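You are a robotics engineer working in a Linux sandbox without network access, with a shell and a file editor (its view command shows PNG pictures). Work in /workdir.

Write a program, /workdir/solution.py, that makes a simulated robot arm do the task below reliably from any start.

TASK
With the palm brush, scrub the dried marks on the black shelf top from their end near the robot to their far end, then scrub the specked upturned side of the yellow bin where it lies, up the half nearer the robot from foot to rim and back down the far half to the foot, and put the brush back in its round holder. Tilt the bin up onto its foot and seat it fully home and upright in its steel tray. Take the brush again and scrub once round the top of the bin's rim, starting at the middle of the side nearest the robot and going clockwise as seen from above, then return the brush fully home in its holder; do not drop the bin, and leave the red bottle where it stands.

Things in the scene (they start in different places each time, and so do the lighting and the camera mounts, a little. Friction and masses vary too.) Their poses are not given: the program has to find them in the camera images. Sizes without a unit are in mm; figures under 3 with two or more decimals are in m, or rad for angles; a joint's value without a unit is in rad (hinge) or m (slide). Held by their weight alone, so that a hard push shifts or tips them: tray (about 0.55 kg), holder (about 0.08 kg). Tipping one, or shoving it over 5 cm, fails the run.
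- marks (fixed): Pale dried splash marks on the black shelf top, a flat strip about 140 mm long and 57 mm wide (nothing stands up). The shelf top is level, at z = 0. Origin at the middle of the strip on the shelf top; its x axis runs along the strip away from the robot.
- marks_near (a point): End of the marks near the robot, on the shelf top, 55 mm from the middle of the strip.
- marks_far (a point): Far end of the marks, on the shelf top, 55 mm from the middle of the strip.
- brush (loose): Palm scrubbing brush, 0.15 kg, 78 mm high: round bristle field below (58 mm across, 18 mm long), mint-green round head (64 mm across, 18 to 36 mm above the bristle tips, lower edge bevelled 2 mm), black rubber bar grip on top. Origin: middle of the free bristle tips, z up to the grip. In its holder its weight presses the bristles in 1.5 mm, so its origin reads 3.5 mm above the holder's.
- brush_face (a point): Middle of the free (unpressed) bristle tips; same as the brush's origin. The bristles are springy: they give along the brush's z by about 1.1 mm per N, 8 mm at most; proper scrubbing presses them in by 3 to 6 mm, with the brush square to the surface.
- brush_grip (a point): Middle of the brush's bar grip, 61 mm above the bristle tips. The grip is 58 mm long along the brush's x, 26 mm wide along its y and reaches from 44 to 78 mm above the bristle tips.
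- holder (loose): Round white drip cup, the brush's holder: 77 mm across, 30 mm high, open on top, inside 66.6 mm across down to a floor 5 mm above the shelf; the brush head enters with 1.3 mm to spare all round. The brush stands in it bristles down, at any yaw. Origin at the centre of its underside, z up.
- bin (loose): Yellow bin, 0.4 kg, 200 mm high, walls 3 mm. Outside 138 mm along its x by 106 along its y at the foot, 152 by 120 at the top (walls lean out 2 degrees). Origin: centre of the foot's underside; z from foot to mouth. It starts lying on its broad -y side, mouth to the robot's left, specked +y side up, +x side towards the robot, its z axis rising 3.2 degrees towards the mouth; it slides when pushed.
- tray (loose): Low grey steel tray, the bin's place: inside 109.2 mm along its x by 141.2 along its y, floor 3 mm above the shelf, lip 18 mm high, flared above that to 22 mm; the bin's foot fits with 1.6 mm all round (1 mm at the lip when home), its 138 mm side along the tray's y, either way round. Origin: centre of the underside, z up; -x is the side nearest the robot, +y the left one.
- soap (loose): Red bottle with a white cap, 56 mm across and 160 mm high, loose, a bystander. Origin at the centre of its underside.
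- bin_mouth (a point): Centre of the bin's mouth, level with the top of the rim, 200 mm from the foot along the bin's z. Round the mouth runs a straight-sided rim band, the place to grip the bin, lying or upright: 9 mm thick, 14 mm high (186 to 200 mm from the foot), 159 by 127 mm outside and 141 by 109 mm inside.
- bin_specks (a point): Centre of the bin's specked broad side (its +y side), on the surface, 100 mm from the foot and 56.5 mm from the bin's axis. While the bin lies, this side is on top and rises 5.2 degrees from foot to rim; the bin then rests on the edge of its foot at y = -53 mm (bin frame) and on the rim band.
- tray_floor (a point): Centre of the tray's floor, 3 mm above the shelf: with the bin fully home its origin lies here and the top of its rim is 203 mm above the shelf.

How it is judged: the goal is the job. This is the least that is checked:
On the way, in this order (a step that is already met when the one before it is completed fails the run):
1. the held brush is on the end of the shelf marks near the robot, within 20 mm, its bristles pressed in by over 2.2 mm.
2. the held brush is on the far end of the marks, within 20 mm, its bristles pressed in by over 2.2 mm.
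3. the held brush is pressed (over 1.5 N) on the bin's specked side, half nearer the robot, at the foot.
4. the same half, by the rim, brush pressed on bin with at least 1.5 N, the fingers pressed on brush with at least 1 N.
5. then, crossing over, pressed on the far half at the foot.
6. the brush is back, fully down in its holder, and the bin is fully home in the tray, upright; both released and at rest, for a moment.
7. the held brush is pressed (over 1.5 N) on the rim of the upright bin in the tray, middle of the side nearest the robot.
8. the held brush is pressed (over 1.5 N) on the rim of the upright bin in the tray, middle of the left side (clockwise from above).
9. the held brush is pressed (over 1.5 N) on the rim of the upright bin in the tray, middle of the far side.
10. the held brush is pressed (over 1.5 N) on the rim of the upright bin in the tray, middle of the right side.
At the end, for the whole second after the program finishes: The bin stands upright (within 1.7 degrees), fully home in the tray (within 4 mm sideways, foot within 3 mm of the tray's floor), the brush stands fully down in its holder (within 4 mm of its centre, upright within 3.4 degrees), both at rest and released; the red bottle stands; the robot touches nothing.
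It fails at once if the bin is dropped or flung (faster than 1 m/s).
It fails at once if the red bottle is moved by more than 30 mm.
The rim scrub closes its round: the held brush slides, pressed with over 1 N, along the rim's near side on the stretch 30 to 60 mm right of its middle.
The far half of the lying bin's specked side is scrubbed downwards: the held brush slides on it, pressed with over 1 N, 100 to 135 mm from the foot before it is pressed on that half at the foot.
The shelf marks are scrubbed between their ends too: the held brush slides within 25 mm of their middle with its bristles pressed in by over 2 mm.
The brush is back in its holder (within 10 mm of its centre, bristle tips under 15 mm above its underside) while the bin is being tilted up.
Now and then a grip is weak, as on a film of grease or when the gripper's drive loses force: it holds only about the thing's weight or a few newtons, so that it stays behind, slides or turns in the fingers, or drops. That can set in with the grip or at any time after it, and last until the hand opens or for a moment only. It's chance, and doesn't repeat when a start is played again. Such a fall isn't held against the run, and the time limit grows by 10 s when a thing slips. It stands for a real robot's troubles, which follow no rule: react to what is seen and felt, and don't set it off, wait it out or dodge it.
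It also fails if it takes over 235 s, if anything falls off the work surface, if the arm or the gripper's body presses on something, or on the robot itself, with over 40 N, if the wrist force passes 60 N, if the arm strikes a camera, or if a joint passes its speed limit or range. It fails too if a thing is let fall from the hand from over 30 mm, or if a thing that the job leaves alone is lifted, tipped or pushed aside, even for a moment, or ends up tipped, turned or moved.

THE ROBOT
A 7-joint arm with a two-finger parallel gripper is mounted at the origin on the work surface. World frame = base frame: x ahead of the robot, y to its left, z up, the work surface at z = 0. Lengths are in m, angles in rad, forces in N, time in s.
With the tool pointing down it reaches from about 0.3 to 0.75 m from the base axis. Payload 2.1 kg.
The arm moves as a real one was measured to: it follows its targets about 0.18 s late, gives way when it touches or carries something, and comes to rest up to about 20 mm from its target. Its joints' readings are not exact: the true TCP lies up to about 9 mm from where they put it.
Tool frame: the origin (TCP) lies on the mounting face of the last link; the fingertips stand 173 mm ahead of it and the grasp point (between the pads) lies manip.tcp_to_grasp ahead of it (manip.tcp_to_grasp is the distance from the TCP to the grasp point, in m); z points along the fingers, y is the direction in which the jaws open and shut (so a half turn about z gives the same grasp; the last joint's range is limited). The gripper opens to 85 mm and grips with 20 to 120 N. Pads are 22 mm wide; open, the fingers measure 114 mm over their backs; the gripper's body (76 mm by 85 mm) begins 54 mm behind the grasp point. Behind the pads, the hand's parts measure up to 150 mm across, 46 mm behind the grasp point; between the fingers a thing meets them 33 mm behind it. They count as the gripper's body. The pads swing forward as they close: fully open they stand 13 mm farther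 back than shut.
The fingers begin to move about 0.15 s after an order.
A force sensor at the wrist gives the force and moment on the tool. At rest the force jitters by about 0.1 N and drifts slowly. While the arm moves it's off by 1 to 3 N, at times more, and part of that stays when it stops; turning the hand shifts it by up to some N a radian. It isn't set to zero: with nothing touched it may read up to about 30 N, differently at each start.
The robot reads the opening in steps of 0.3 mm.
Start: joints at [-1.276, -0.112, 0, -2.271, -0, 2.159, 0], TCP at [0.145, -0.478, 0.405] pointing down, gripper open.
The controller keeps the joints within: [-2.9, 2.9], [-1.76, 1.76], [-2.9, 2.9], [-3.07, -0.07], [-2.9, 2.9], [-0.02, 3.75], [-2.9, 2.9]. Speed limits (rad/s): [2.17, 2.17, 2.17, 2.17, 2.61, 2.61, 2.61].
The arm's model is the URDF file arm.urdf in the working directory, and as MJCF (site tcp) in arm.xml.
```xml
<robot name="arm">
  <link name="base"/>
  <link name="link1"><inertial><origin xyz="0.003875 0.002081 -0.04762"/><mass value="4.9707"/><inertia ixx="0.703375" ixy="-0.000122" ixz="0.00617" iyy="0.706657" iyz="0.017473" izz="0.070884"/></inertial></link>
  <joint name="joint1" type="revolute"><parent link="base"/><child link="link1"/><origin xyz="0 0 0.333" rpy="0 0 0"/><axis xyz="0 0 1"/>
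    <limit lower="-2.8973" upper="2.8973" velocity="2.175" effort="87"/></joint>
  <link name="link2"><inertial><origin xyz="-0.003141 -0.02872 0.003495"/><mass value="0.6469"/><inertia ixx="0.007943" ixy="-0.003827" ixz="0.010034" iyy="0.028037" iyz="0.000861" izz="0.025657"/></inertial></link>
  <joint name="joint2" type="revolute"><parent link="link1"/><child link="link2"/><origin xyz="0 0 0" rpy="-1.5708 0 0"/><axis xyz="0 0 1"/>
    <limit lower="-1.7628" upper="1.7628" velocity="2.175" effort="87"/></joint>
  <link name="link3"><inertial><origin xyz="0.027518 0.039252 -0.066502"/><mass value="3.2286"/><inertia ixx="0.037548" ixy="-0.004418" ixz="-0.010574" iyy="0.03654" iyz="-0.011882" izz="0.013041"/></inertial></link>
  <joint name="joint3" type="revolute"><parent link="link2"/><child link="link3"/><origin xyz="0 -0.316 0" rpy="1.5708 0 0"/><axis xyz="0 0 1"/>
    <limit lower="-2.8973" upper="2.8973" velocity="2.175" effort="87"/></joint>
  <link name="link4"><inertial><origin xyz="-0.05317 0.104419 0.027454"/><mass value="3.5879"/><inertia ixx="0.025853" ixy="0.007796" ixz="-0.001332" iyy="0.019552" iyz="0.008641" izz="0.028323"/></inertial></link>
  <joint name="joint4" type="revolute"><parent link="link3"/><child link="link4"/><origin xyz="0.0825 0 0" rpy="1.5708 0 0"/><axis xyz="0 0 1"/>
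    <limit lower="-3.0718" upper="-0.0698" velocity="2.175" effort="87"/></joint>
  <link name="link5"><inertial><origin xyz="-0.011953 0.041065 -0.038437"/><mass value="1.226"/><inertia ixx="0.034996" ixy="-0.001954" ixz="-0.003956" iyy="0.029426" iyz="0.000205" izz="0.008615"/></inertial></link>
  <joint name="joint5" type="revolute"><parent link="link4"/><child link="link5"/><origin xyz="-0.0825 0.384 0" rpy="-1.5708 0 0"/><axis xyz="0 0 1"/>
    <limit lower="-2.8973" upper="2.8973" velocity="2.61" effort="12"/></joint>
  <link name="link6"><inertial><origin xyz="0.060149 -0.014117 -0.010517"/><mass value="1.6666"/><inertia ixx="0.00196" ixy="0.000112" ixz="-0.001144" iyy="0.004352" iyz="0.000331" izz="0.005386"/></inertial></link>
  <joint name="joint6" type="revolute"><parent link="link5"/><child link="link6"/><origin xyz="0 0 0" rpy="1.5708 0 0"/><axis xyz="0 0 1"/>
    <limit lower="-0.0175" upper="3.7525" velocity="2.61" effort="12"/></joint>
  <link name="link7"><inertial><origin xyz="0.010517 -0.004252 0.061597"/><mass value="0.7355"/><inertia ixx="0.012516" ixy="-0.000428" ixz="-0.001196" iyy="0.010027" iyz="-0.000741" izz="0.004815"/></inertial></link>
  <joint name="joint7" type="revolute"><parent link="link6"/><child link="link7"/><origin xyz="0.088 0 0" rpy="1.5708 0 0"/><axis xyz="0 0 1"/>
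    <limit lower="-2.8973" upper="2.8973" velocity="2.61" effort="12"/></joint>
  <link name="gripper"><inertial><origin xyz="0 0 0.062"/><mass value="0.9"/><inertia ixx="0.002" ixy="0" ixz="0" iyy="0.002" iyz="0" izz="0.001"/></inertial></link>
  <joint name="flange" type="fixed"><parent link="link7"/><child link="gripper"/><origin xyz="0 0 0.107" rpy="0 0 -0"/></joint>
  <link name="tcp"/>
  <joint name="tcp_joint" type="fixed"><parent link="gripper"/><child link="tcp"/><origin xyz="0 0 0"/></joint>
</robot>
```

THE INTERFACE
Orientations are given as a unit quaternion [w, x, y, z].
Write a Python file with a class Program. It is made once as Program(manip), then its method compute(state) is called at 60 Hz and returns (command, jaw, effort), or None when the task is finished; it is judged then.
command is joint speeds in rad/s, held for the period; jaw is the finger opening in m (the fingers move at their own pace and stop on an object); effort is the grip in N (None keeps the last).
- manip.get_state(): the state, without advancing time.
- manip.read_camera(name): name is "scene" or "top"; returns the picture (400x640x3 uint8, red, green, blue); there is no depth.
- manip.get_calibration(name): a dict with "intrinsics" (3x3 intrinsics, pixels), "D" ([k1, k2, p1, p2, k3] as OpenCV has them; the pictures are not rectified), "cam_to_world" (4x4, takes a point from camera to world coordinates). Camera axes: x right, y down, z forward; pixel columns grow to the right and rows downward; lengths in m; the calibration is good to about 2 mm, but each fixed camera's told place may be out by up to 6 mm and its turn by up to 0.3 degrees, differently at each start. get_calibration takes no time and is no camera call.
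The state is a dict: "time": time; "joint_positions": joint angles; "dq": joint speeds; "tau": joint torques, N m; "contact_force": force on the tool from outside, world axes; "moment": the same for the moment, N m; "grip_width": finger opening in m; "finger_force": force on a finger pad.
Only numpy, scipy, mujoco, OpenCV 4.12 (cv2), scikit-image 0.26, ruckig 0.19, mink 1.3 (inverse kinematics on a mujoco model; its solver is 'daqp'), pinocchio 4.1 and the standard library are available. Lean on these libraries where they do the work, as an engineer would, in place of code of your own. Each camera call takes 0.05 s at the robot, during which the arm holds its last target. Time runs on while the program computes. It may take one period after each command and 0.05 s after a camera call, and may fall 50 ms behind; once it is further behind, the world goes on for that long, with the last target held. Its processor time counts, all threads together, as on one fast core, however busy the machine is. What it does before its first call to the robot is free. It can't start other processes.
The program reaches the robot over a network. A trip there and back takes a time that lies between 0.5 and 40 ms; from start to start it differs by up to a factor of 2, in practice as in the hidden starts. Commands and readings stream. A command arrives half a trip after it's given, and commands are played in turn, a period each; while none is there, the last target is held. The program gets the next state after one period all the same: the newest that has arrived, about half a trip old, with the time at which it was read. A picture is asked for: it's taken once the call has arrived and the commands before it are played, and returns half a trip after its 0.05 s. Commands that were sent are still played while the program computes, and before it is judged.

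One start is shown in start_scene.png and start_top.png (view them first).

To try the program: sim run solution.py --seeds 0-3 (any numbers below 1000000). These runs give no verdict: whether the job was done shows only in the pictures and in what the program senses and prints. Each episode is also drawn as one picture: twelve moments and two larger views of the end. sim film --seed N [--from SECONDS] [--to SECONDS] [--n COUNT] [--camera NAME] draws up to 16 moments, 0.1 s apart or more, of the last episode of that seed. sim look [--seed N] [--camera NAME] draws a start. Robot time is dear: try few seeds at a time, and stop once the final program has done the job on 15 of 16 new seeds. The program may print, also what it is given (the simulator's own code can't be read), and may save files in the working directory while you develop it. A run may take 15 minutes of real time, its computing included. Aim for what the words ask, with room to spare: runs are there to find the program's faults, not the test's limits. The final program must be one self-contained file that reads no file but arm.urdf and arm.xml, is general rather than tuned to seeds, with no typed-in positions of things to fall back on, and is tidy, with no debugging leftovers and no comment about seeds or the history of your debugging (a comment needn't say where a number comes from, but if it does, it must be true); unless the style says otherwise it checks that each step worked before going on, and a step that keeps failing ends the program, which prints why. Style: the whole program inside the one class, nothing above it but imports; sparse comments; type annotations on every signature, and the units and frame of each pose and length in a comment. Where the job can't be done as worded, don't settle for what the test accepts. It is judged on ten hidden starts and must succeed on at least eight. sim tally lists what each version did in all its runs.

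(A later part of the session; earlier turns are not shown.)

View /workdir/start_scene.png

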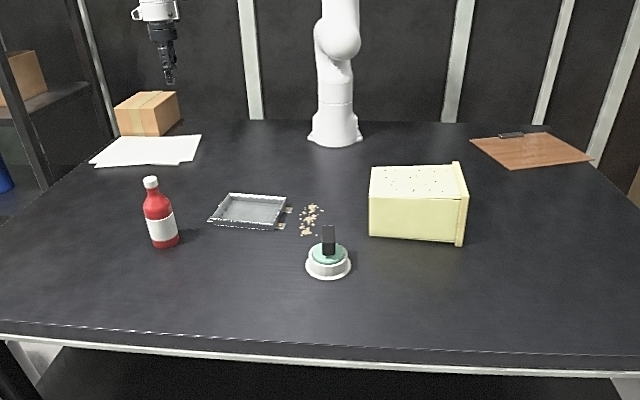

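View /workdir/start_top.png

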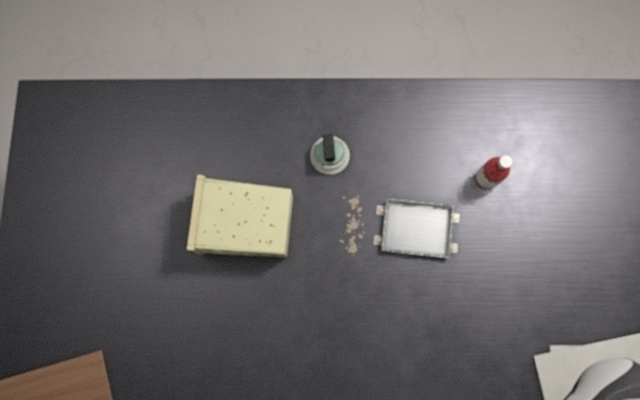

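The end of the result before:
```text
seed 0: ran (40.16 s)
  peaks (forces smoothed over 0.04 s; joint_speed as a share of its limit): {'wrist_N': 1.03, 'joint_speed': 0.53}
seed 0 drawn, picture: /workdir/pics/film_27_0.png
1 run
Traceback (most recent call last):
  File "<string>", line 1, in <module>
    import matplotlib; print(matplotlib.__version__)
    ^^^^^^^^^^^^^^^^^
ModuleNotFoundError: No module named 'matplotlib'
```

```bash
cd /workdir/dev; cat >> util.py <<'E'
def plot(t,panels,fn='/tmp/p.png',W=1600,H=190,marks=()):
    cols=[(0,0,220),(0,150,0),(220,0,0),(0,0,0),(200,0,200),(0,160,200),(160,160,0)]
    out=[]
    for name,Y in panels:
        Y=np.asarray(Y,float).reshape(len(t),-1); im=np.full((H,W,3),255,np.uint8)
        lo,hi=np.nanmin(Y),np.nanmax(Y); hi+=1e-9
        X=lambda t_:(60+(np.asarray(t_)-t[0])/(t[-1]-t[0])*(W-70))
        for v in np.linspace(lo,hi,5):
            y=int(H-15-(v-lo)/(hi-lo)*(H-30)); cv2.line(im,(60,y),(W,y),(225,)*3); cv2.putText(im,'%.3g'%v,(0,y+4),0,.4,(0,0,0))
        st=max(1,int((t[-1]-t[0])/25))
        for v in np.arange(np.ceil(t[0]),t[-1],st):
            x=int(X(v)); cv2.line(im,(x,0),(x,H),(225,)*3); cv2.putText(im,'%d'%v,(x,H-2),0,.4,(0,0,0))
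        for k in range(Y.shape[1]):
            cv2.polylines(im,[np.c_[X(t),H-15-(np.nan_to_num(Y[:,k])-lo)/(hi-lo)*(H-30)].astype(np.int32)],False,cols[k%7],1,cv2.LINE_AA)
        cv2.putText(im,name,(70,14),0,.5,(0,0,0)); out.append(im)
    cv2.imwrite(fn,np.vstack(out))
E
python3 - <<'E'
from util import *
L,ims=pickle.load(open('../data/dyn.pkl','rb'))
g=lambda k:np.array([l[k] for l in L])
t=g('time'); m=t>3
plot(t[m],[('q-qc mrad',1e3*(g('joint_positions')-g('qc'))[m].clip(-.03,.03)),('p-pc',1e3*(g('p')-g('pc'))[m]),('p',1e3*(g('p')-[.5,0,.36])[m]),('F',(g('contact_force')-g('contact_force')[0])[m]),('M',(g('moment')-g('moment')[0])[m]),('w',g('grip_width')[m]),('ff',g('finger_force')[m])])
cv2.imwrite('/tmp/a.png',np.vstack([np.hstack(i) for i in ims])[...,::-1])
print(np.unique(np.round(np.diff(t),4),return_counts=True))
E
```

View /tmp/p.png

View /tmp/a.png

View /workdir/pics/film_27_0.png

```text
(array([0.0166, 0.0167, 0.1417]), array([ 772, 1541,    2]))
```

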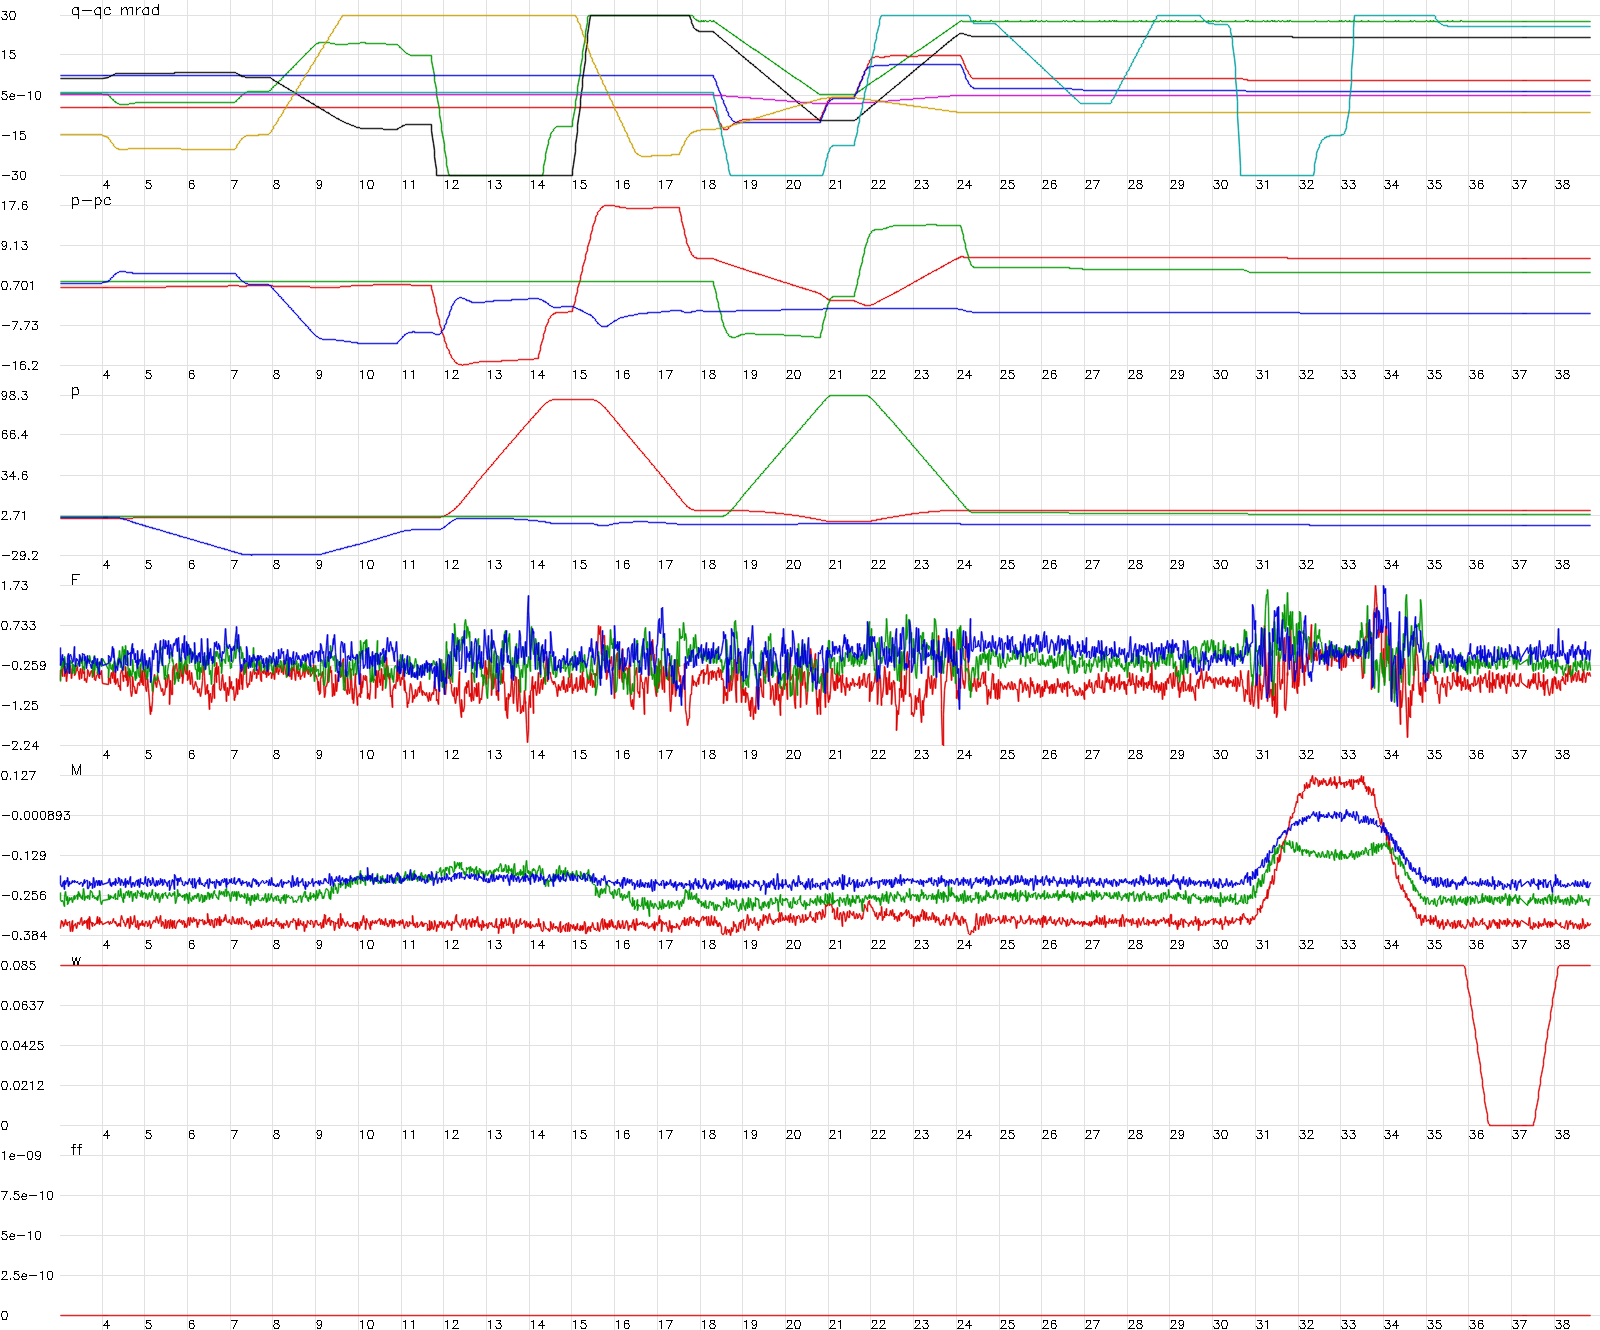

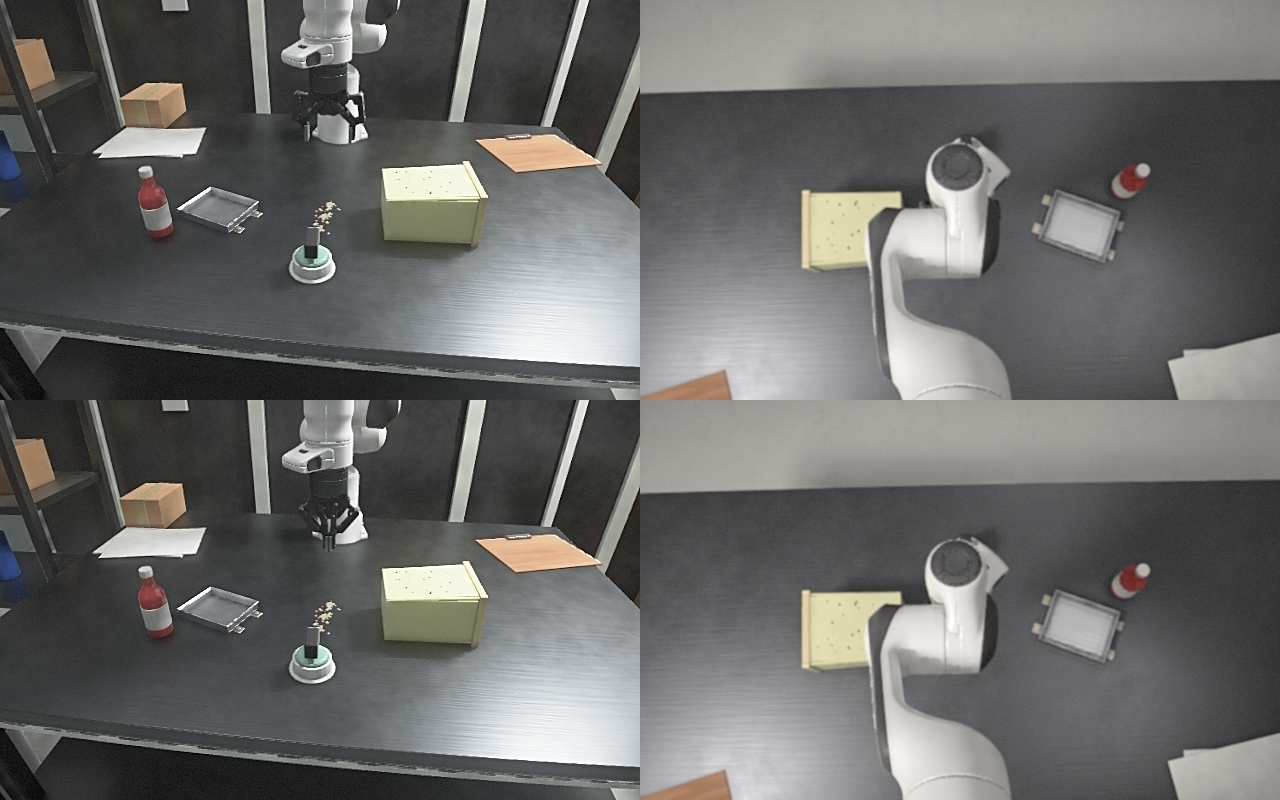

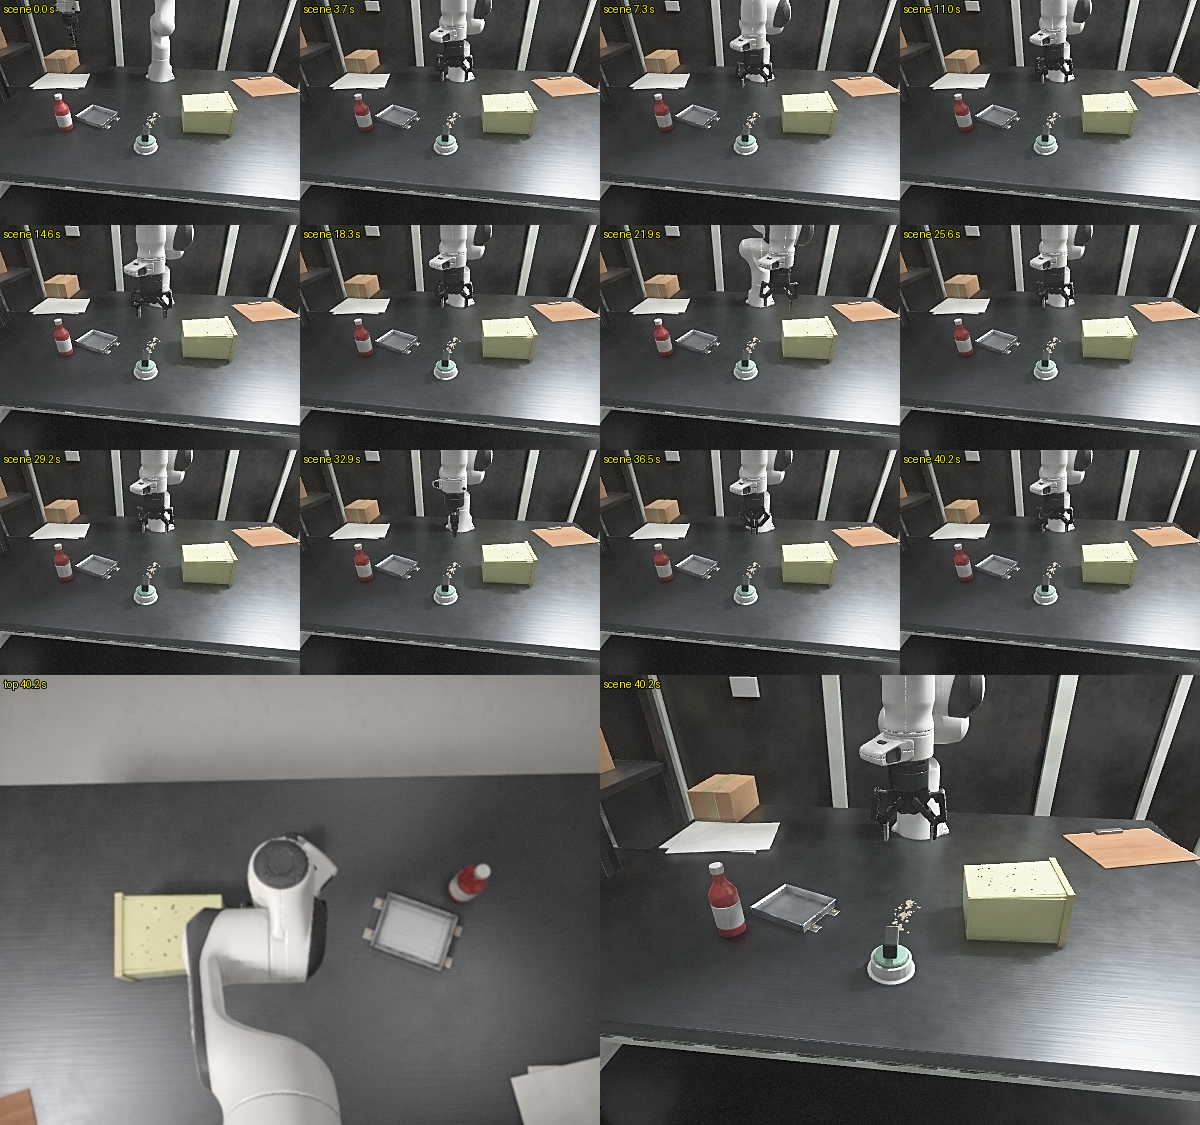

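```bash
cd /workdir/dev; python3 - <<'E'
from util import *
import mujoco
np.set_printoptions(precision=3,suppress=True,linewidth=150)
L,ims=pickle.load(open('../data/dyn.pkl','rb'))
g=lambda k:np.array([l[k] for l in L])
t=g('time');q=g('joint_positions');dq=g('dq');qc=g('qc');tau=g('tau')
m=mujoco.MjModel.from_xml_path('../arm.xml');d=mujoco.MjData(m)
G=[];Js=[]
for a,b in zip(q,dq):
    d.qpos[:]=a;d.qvel[:]=b;mujoco.mj_forward(m,d);G.append(d.qfrc_bias.copy());J=np.zeros((6,7));mujoco.mj_jacSite(m,d,J[:3],J[3:],0);Js.append(J)
G=np.array(G);Js=np.array(Js);r=tau-G
k=t>3
plot(t[k],[('tau%d, e*K'%j,np.c_[r[k,j],np.sign(dq[k,j])*(abs(dq[k,j])>.005)*.2]) for j in range(7)])
for lag in (0,1,2,3,4,5,6,8):
    e=np.roll(qc,lag,0)-q
    A=[];B=[]
    for i in range(20,len(t)):
        J=Js[i];a=np.zeros((7,25))
        a[:,:7]=np.diag(e[i]);a[:,7:14]=-np.diag(dq[i])
        a[:,14]=J[:3].T@J[:3]@e[i];a[:,15]=J[3:].T@J[3:]@e[i];a[:,16]=-J[:3].T@J[:3]@dq[i];a[:,17]=-J[3:].T@J[3:]@dq[i];a[:,18:]=np.eye(7)
        A.append(a);B.append(r[i])
    A=np.vstack(A);B=np.concatenate(B);x=np.linalg.lstsq(A,B,rcond=None)[0]
    print(lag,x,(A@x-B).reshape(-1,7).std(0))
E
```

View /tmp/p.png

```text
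0 [ 20.545  38.535  36.255  27.672  73.801  27.245  12.81    4.162   8.59    5.246   8.302 -11.916   4.559   2.432 271.855   3.915  46.196   0.822
  -0.142  -0.4    -0.192   0.664  -0.023   0.2     0.046] [0.215 0.182 0.16  0.14  0.101 0.076 0.168]
1 [ 24.532  37.045  38.556  27.266  67.346  26.971  13.178   4.541   7.971   5.655   7.826 -10.909   4.049   2.326 296.153   5.661  46.126   1.114
  -0.114  -0.358  -0.156   0.624  -0.019   0.186   0.049] [0.187 0.155 0.141 0.119 0.089 0.068 0.142]
2 [ 28.716  35.29   40.902  26.869  59.935  26.526  13.095   4.821   7.339   5.939   7.346  -9.461   3.483   2.118 321.563   7.73   45.396   1.412
  -0.084  -0.315  -0.119   0.581  -0.015   0.169   0.048] [0.154 0.13  0.119 0.1   0.075 0.06  0.115]
3 [ 32.828  33.366  43.353  26.476  51.987  25.966  12.551   4.952   6.717   6.125   6.865  -7.609   2.888   1.827 347.255   9.984  43.839   1.676
  -0.055  -0.273  -0.082   0.537  -0.011   0.151   0.045] [0.118 0.107 0.094 0.084 0.062 0.053 0.087]
4 [ 36.519  31.438  45.949  26.077  44.18   25.39   11.644   4.891   6.126   6.234   6.384  -5.512   2.296   1.49  371.868  12.197  41.287   1.859
  -0.027  -0.233  -0.044   0.494  -0.008   0.134   0.041] [0.079 0.088 0.068 0.076 0.051 0.049 0.062]
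5 [ 39.431  29.709  48.658  25.664  37.297  24.903  10.568   4.618   5.583   6.265   5.903  -3.415   1.74    1.154 393.659  14.108  37.616   1.926
  -0.002  -0.199  -0.01    0.456  -0.004   0.118   0.035] [0.05  0.076 0.05  0.075 0.045 0.047 0.046]
6 [ 41.316  28.357  51.35   25.243  31.964  24.588   9.54    4.148   5.091   6.188   5.425  -1.589   1.242   0.853 411.     15.51   32.823   1.867
   0.018  -0.173   0.021   0.426  -0.002   0.107   0.029] [0.06  0.073 0.056 0.081 0.045 0.047 0.047]
8 [ 42.125  27.028  55.845  24.456  26.494  24.521   8.144   2.824   4.207   5.523   4.482   0.645   0.411   0.403 429.821  16.614  20.594   1.451
   0.04   -0.147   0.061   0.395   0.001   0.098   0.021] [0.138 0.088 0.112 0.097 0.053 0.049 0.075]
```

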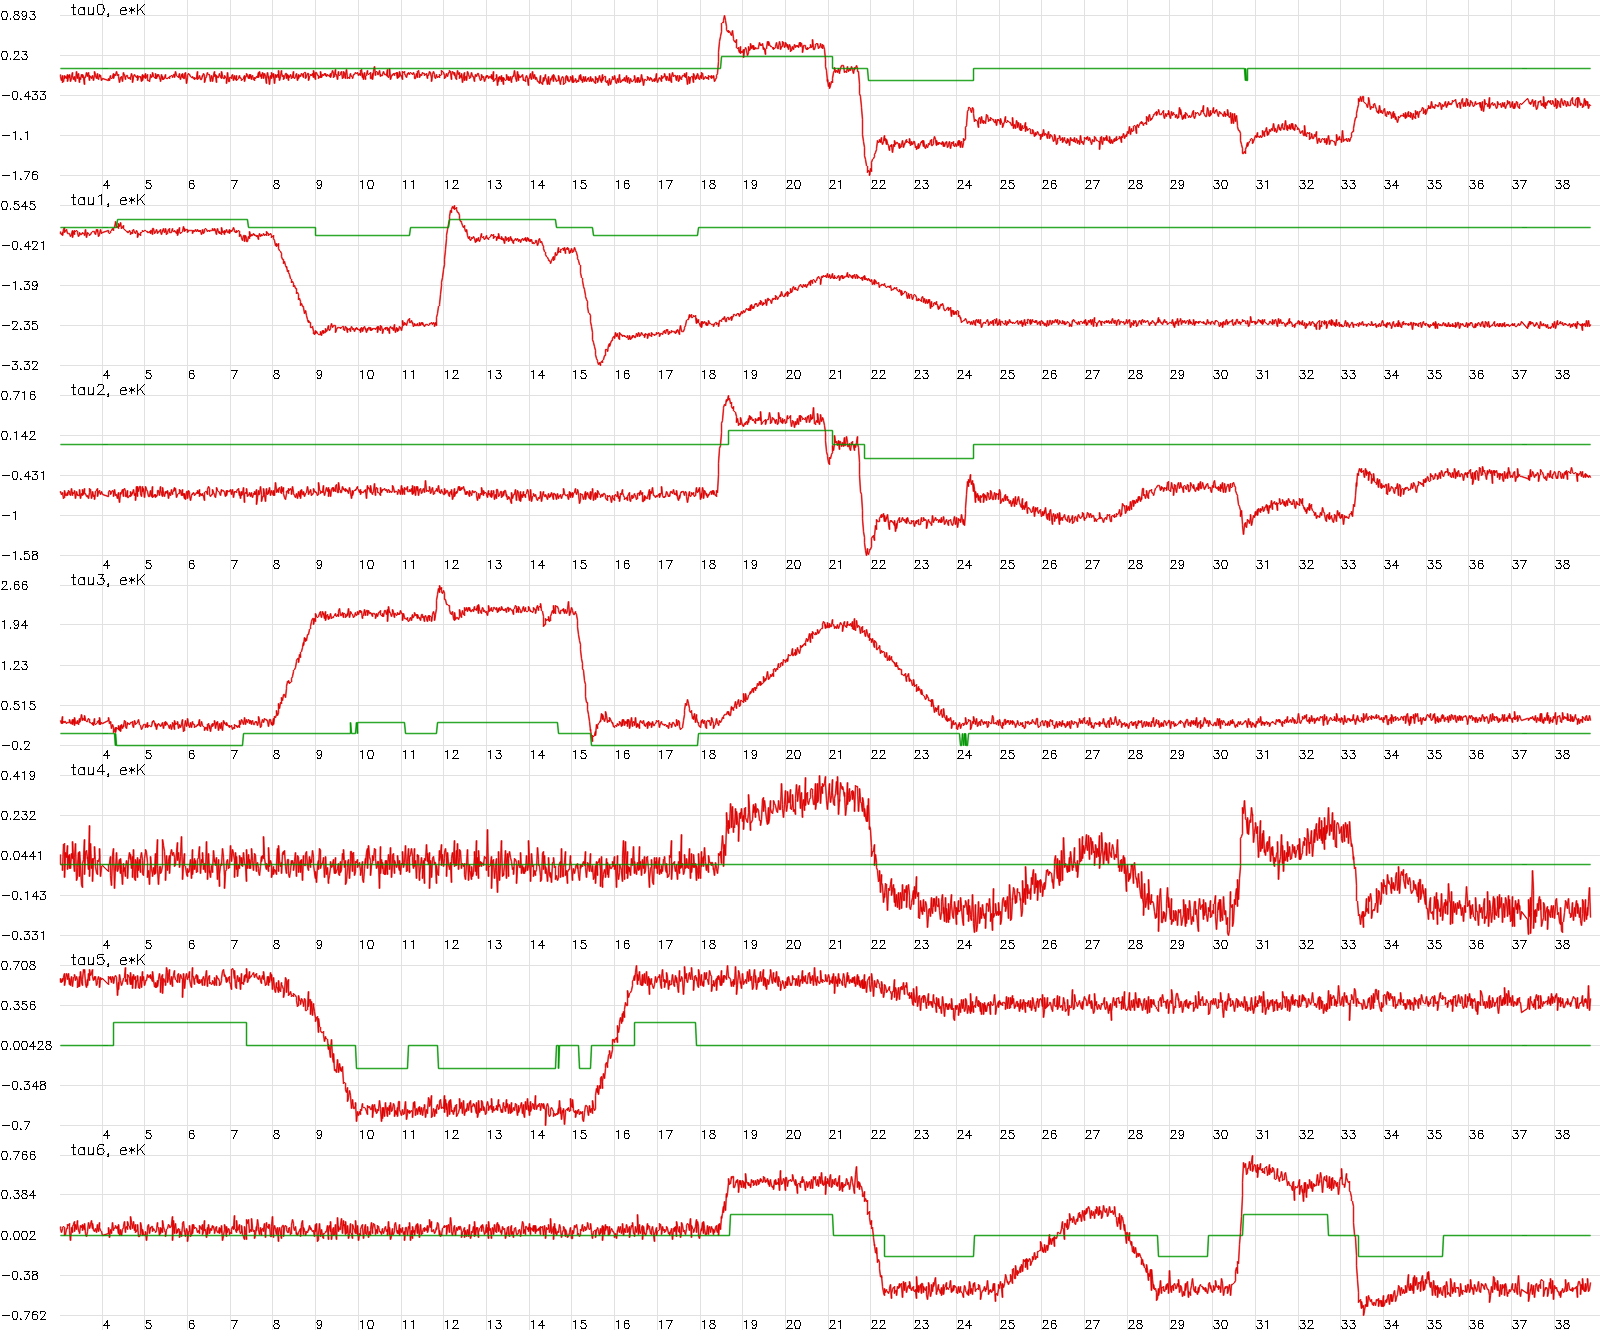

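```bash
cd /workdir/dev; cat > rep.py <<'E'
import numpy as np, mujoco, collections
from scipy.spatial.transform import Rotation as Ro
from util import plot
KQ=np.array([40,30,50,25,35,25,10.]);DQ=np.array([4,6,5,5,3,2,1.]);KX=np.array([400]*3+[15.]*3);DX=np.array([37]*3+[2.]*3)
FC=np.array([.75,1.15,.75,.95,.6,.58,.49]);B=np.array([-.45,-1.3,-.35,1.15,0,0,0])
m=mujoco.MjModel.from_xml_path('../arm.xml');dk=mujoco.MjData(m)
def fk(q):
    dk.qpos[:]=q;mujoco.mj_kinematics(m,dk);mujoco.mj_comPos(m,dk);J=np.zeros((6,7));mujoco.mj_jacSite(m,dk,J[:3],J[3:],0)
    return dk.site_xpos[0].copy(),dk.site_xmat[0].reshape(3,3).copy(),J
def ik(p,R,q,n=2):
    q=q.copy()
    for i in range(n):
        a,Bm,J=fk(q);e=np.r_[p-a,Ro.from_matrix(R@Bm.T).as_rotvec()];q+=J.T@np.linalg.solve(J@J.T+1e-6*np.eye(6),e)
    return q
def sim(kp,ki,fk_,e0,v0,delay=5,fs=1.,N=6,show=False):
    ms=mujoco.MjModel.from_xml_path('../arm.xml');ms.opt.timestep=1/600;ms.opt.gravity[:]=0;ms.dof_frictionloss[:]=FC*fs;ms.dof_solimp[:,0]=.999;ms.dof_solimp[:,1]=.9999;ms.dof_solref[:,0]=.005
    d=mujoco.MjData(ms);R=np.diag([1.,-1,-1]);p=np.array([.5,-.1,.25]);q=ik(p,R,np.array([0,0,0,-2.2,0,2.2,0]),20);d.qpos[:]=q
    P=[p]*60
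    for dp,T in (([.15,.1,.08],1.5),([0,0,-.06],1.2),([0,0,-.01],1.),([0,0,.05],1.2),([-.15,0,0],1.5),([0.002,0.002,0],.3),([0,.12,0],4),([.07,0,0],2.5),([0,-.12,0],4)):
        n=int(T*60);u=np.arange(1,n+1)/n;P+=list(p+np.outer(u**3*(10-15*u+6*u*u),dp));p=p+dp;P+=[p]*40
    hist=collections.deque([q]*(N+1),N+1);cq=collections.deque([q]*(delay+1),delay+1);I=B*.7;qr=q;vr=q*0;qc=q.copy();E=[];M=np.zeros((7,7))
    for p in P:
        qn=ik(p,R,qr);v=(qn-qr)*60;a=(v-vr)*60;qr,vr=qn,v;hist.append(qr)
        e=hist[0]-d.qpos;J=fk(qr)[2];K=np.diag(KQ)+J.T@(KX[:,None]*J);D=np.diag(DQ)+J.T@(DX[:,None]*J)
        mujoco.mj_crb(m,dk);mujoco.mj_fullM(m,M,dk.qM) if hasattr(dk,'qM') else mujoco.mj_fullM(m,dk,M)
        I=I+ki*K@e/60
        t=D@v+M@a+I+fk_*FC*np.clip(v/v0+e/e0,-1,1)
        qc=qc+np.clip(qr+kp*e+np.linalg.solve(K,t)-qc,-1.5/60,1.5/60);cq.append(qc)
        a1,R1,_=fk(d.qpos);a2,R2,_=fk(hist[0]);E.append(a1+.22*R1[:,2]-a2-.22*R2[:,2])
        for k in range(10):
            J=fk(d.qpos)[2];ee=cq[0]-d.qpos;d.qfrc_applied[:]=KQ*ee+J.T@(KX*(J@ee))-DQ*d.qvel-J.T@(DX*(J@d.qvel))-B;mujoco.mj_step(ms,d)
    E=np.array(E)*1e3
    return E
if __name__=='__main__':
    print(mujoco.__version__)
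    out=[]
    for c in ((0,2,0,1,1),(.3,2,.8,.002,.005),(.5,3,.8,.002,.005),(.5,2,.9,.002,.005),(.5,1,.9,.001,.003),(.3,1.5,.9,.003,.003),(.3,1.5,.8,.001,.002),(.8,2,.8,.003,.003)):
        r=[sim(*c,delay=dl,fs=fs) for dl,fs in ((5,1),(6,.8),(4,1.25))]
        print(c,[(round(E[60:].std(),2),round(abs(E[60:]).max(),2),round(abs(E[-750:,2]).max(),2)) for E in r]);out.append((str(c),r[0]))
    plot(np.arange(len(r[0]))/60,out,H=160)
E
python3 rep.py 2>&1 | sed 's/np.float64//g'
```

View /tmp/p.png

```text
3.10.0
Traceback (most recent call last):
  File "/workdir/dev/rep.py", line 38, in <module>
    r=[sim(*c,delay=dl,fs=fs) for dl,fs in ((5,1),(6,.8),(4,1.25))]
       ~~~^^^^^^^^^^^^^^^^^^^
  File "/workdir/dev/rep.py", line 25, in sim
    mujoco.mj_crb(m,dk);mujoco.mj_fullM(m,M,dk.qM) if hasattr(dk,'qM') else mujoco.mj_fullM(m,dk,M)
                        ~~~~~~~~~~~~~~~^^^^^^^^^^^
TypeError: mj_fullM(): incompatible function arguments. The following argument types are supported:
    1. (m: mujoco._structs.MjModel, d: mujoco._structs.MjData, dst: typing.Annotated[numpy.typing.NDArray[numpy.float64], "[m, n]", "flags.writeable", "flags.c_contiguous"]) -> None

Invoked with: <mujoco._structs.MjModel object at 0x7f4432a995f0>, array([[0., 0., 0., 0., 0., 0., 0.],
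       [0., 0., 0., 0., 0., 0., 0.],
       [0., 0., 0., 0., 0., 0., 0.],
       [0., 0., 0., 0., 0., 0., 0.],
       [0., 0., 0., 0., 0., 0., 0.],
       [0., 0., 0., 0., 0., 0., 0.],
       [0., 0., 0., 0., 0., 0., 0.]]), array([0., 0., 0., 0., 0., 0., 0., 0., 0., 0., 0., 0., 0., 0., 0., 0., 0.,
       0., 0., 0., 0., 0., 0., 0., 0., 0., 0., 0.])
```

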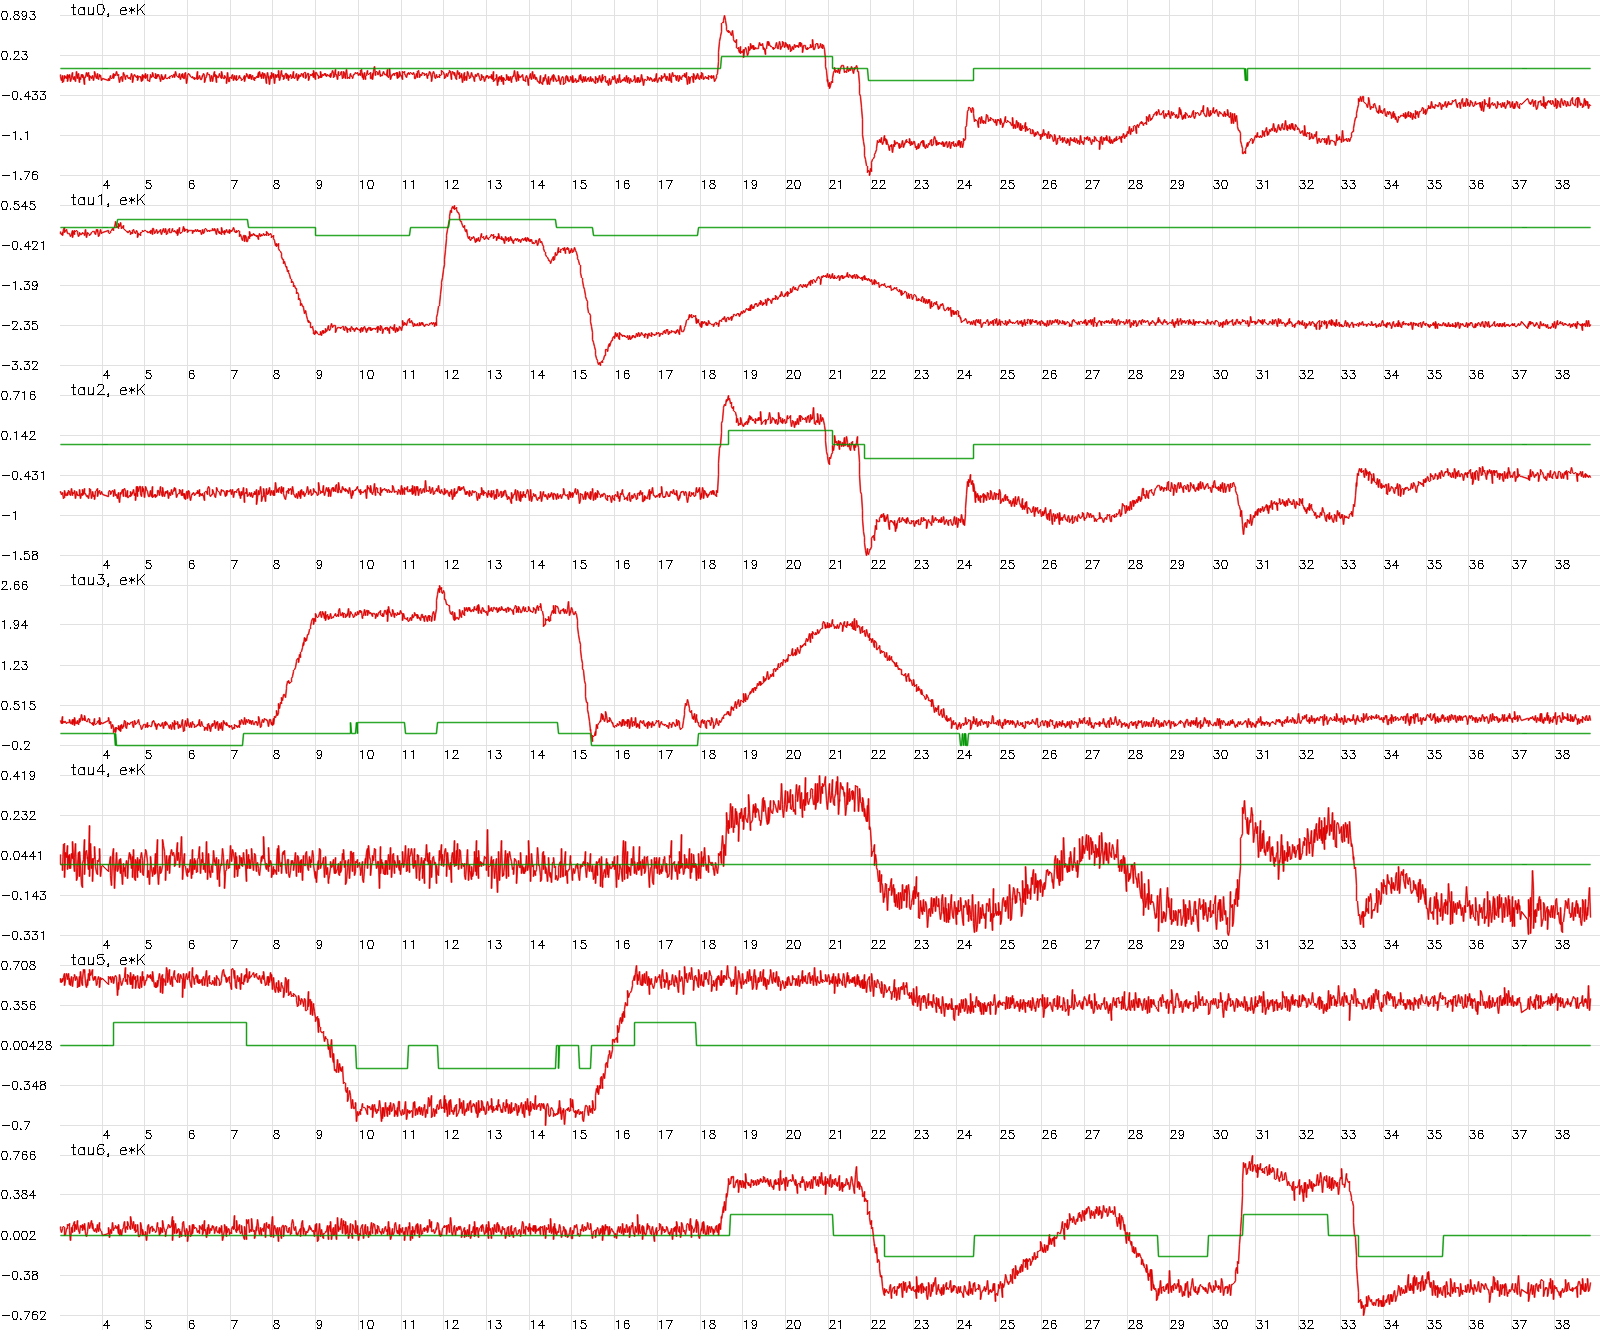

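```bash
cd /workdir/dev; sed -i "s/mujoco.mj_crb(m,dk);.*/mujoco.mj_makeM(m,dk);mujoco.mj_fullM(m,dk,M)/" rep.py; python3 rep.py 2>&1 | sed 's/np.float64//g'
```

View /tmp/p.png

```text
3.10.0
(0, 2, 0, 1, 1) [((1.23), (5.31), (3.77)), ((1.18), (7.19), (3.2)), ((1.49), (6.21), (4.41))]
(0.3, 2, 0.8, 0.002, 0.005) [((0.45), (2.05), (0.91)), ((0.33), (1.44), (0.69)), ((0.8), (3.01), (2.1))]
(0.5, 3, 0.8, 0.002, 0.005) [((0.43), (2.08), (0.95)), ((0.31), (1.61), (0.85)), ((0.68), (3.06), (1.88))]
(0.5, 2, 0.9, 0.002, 0.005) [((0.36), (1.34), (0.48)), ((0.31), (1.6), (0.47)), ((0.67), (2.58), (1.49))]
(0.5, 1, 0.9, 0.001, 0.003) [((0.28), (1.21), (0.43)), ((0.29), (1.44), (0.57)), ((0.66), (2.69), (1.35))]
(0.3, 1.5, 0.9, 0.003, 0.003) [((0.36), (1.41), (0.46)), ((0.32), (1.26), (0.52)), ((0.79), (2.91), (1.45))]
(0.3, 1.5, 0.8, 0.001, 0.002) [((0.37), (1.66), (0.87)), ((0.25), (1.34), (0.09)), ((0.77), (2.79), (1.85))]
(0.8, 2, 0.8, 0.003, 0.003) [((0.36), (1.46), (0.78)), ((0.26), (1.17), (0.18)), ((0.64), (2.41), (1.52))]
```

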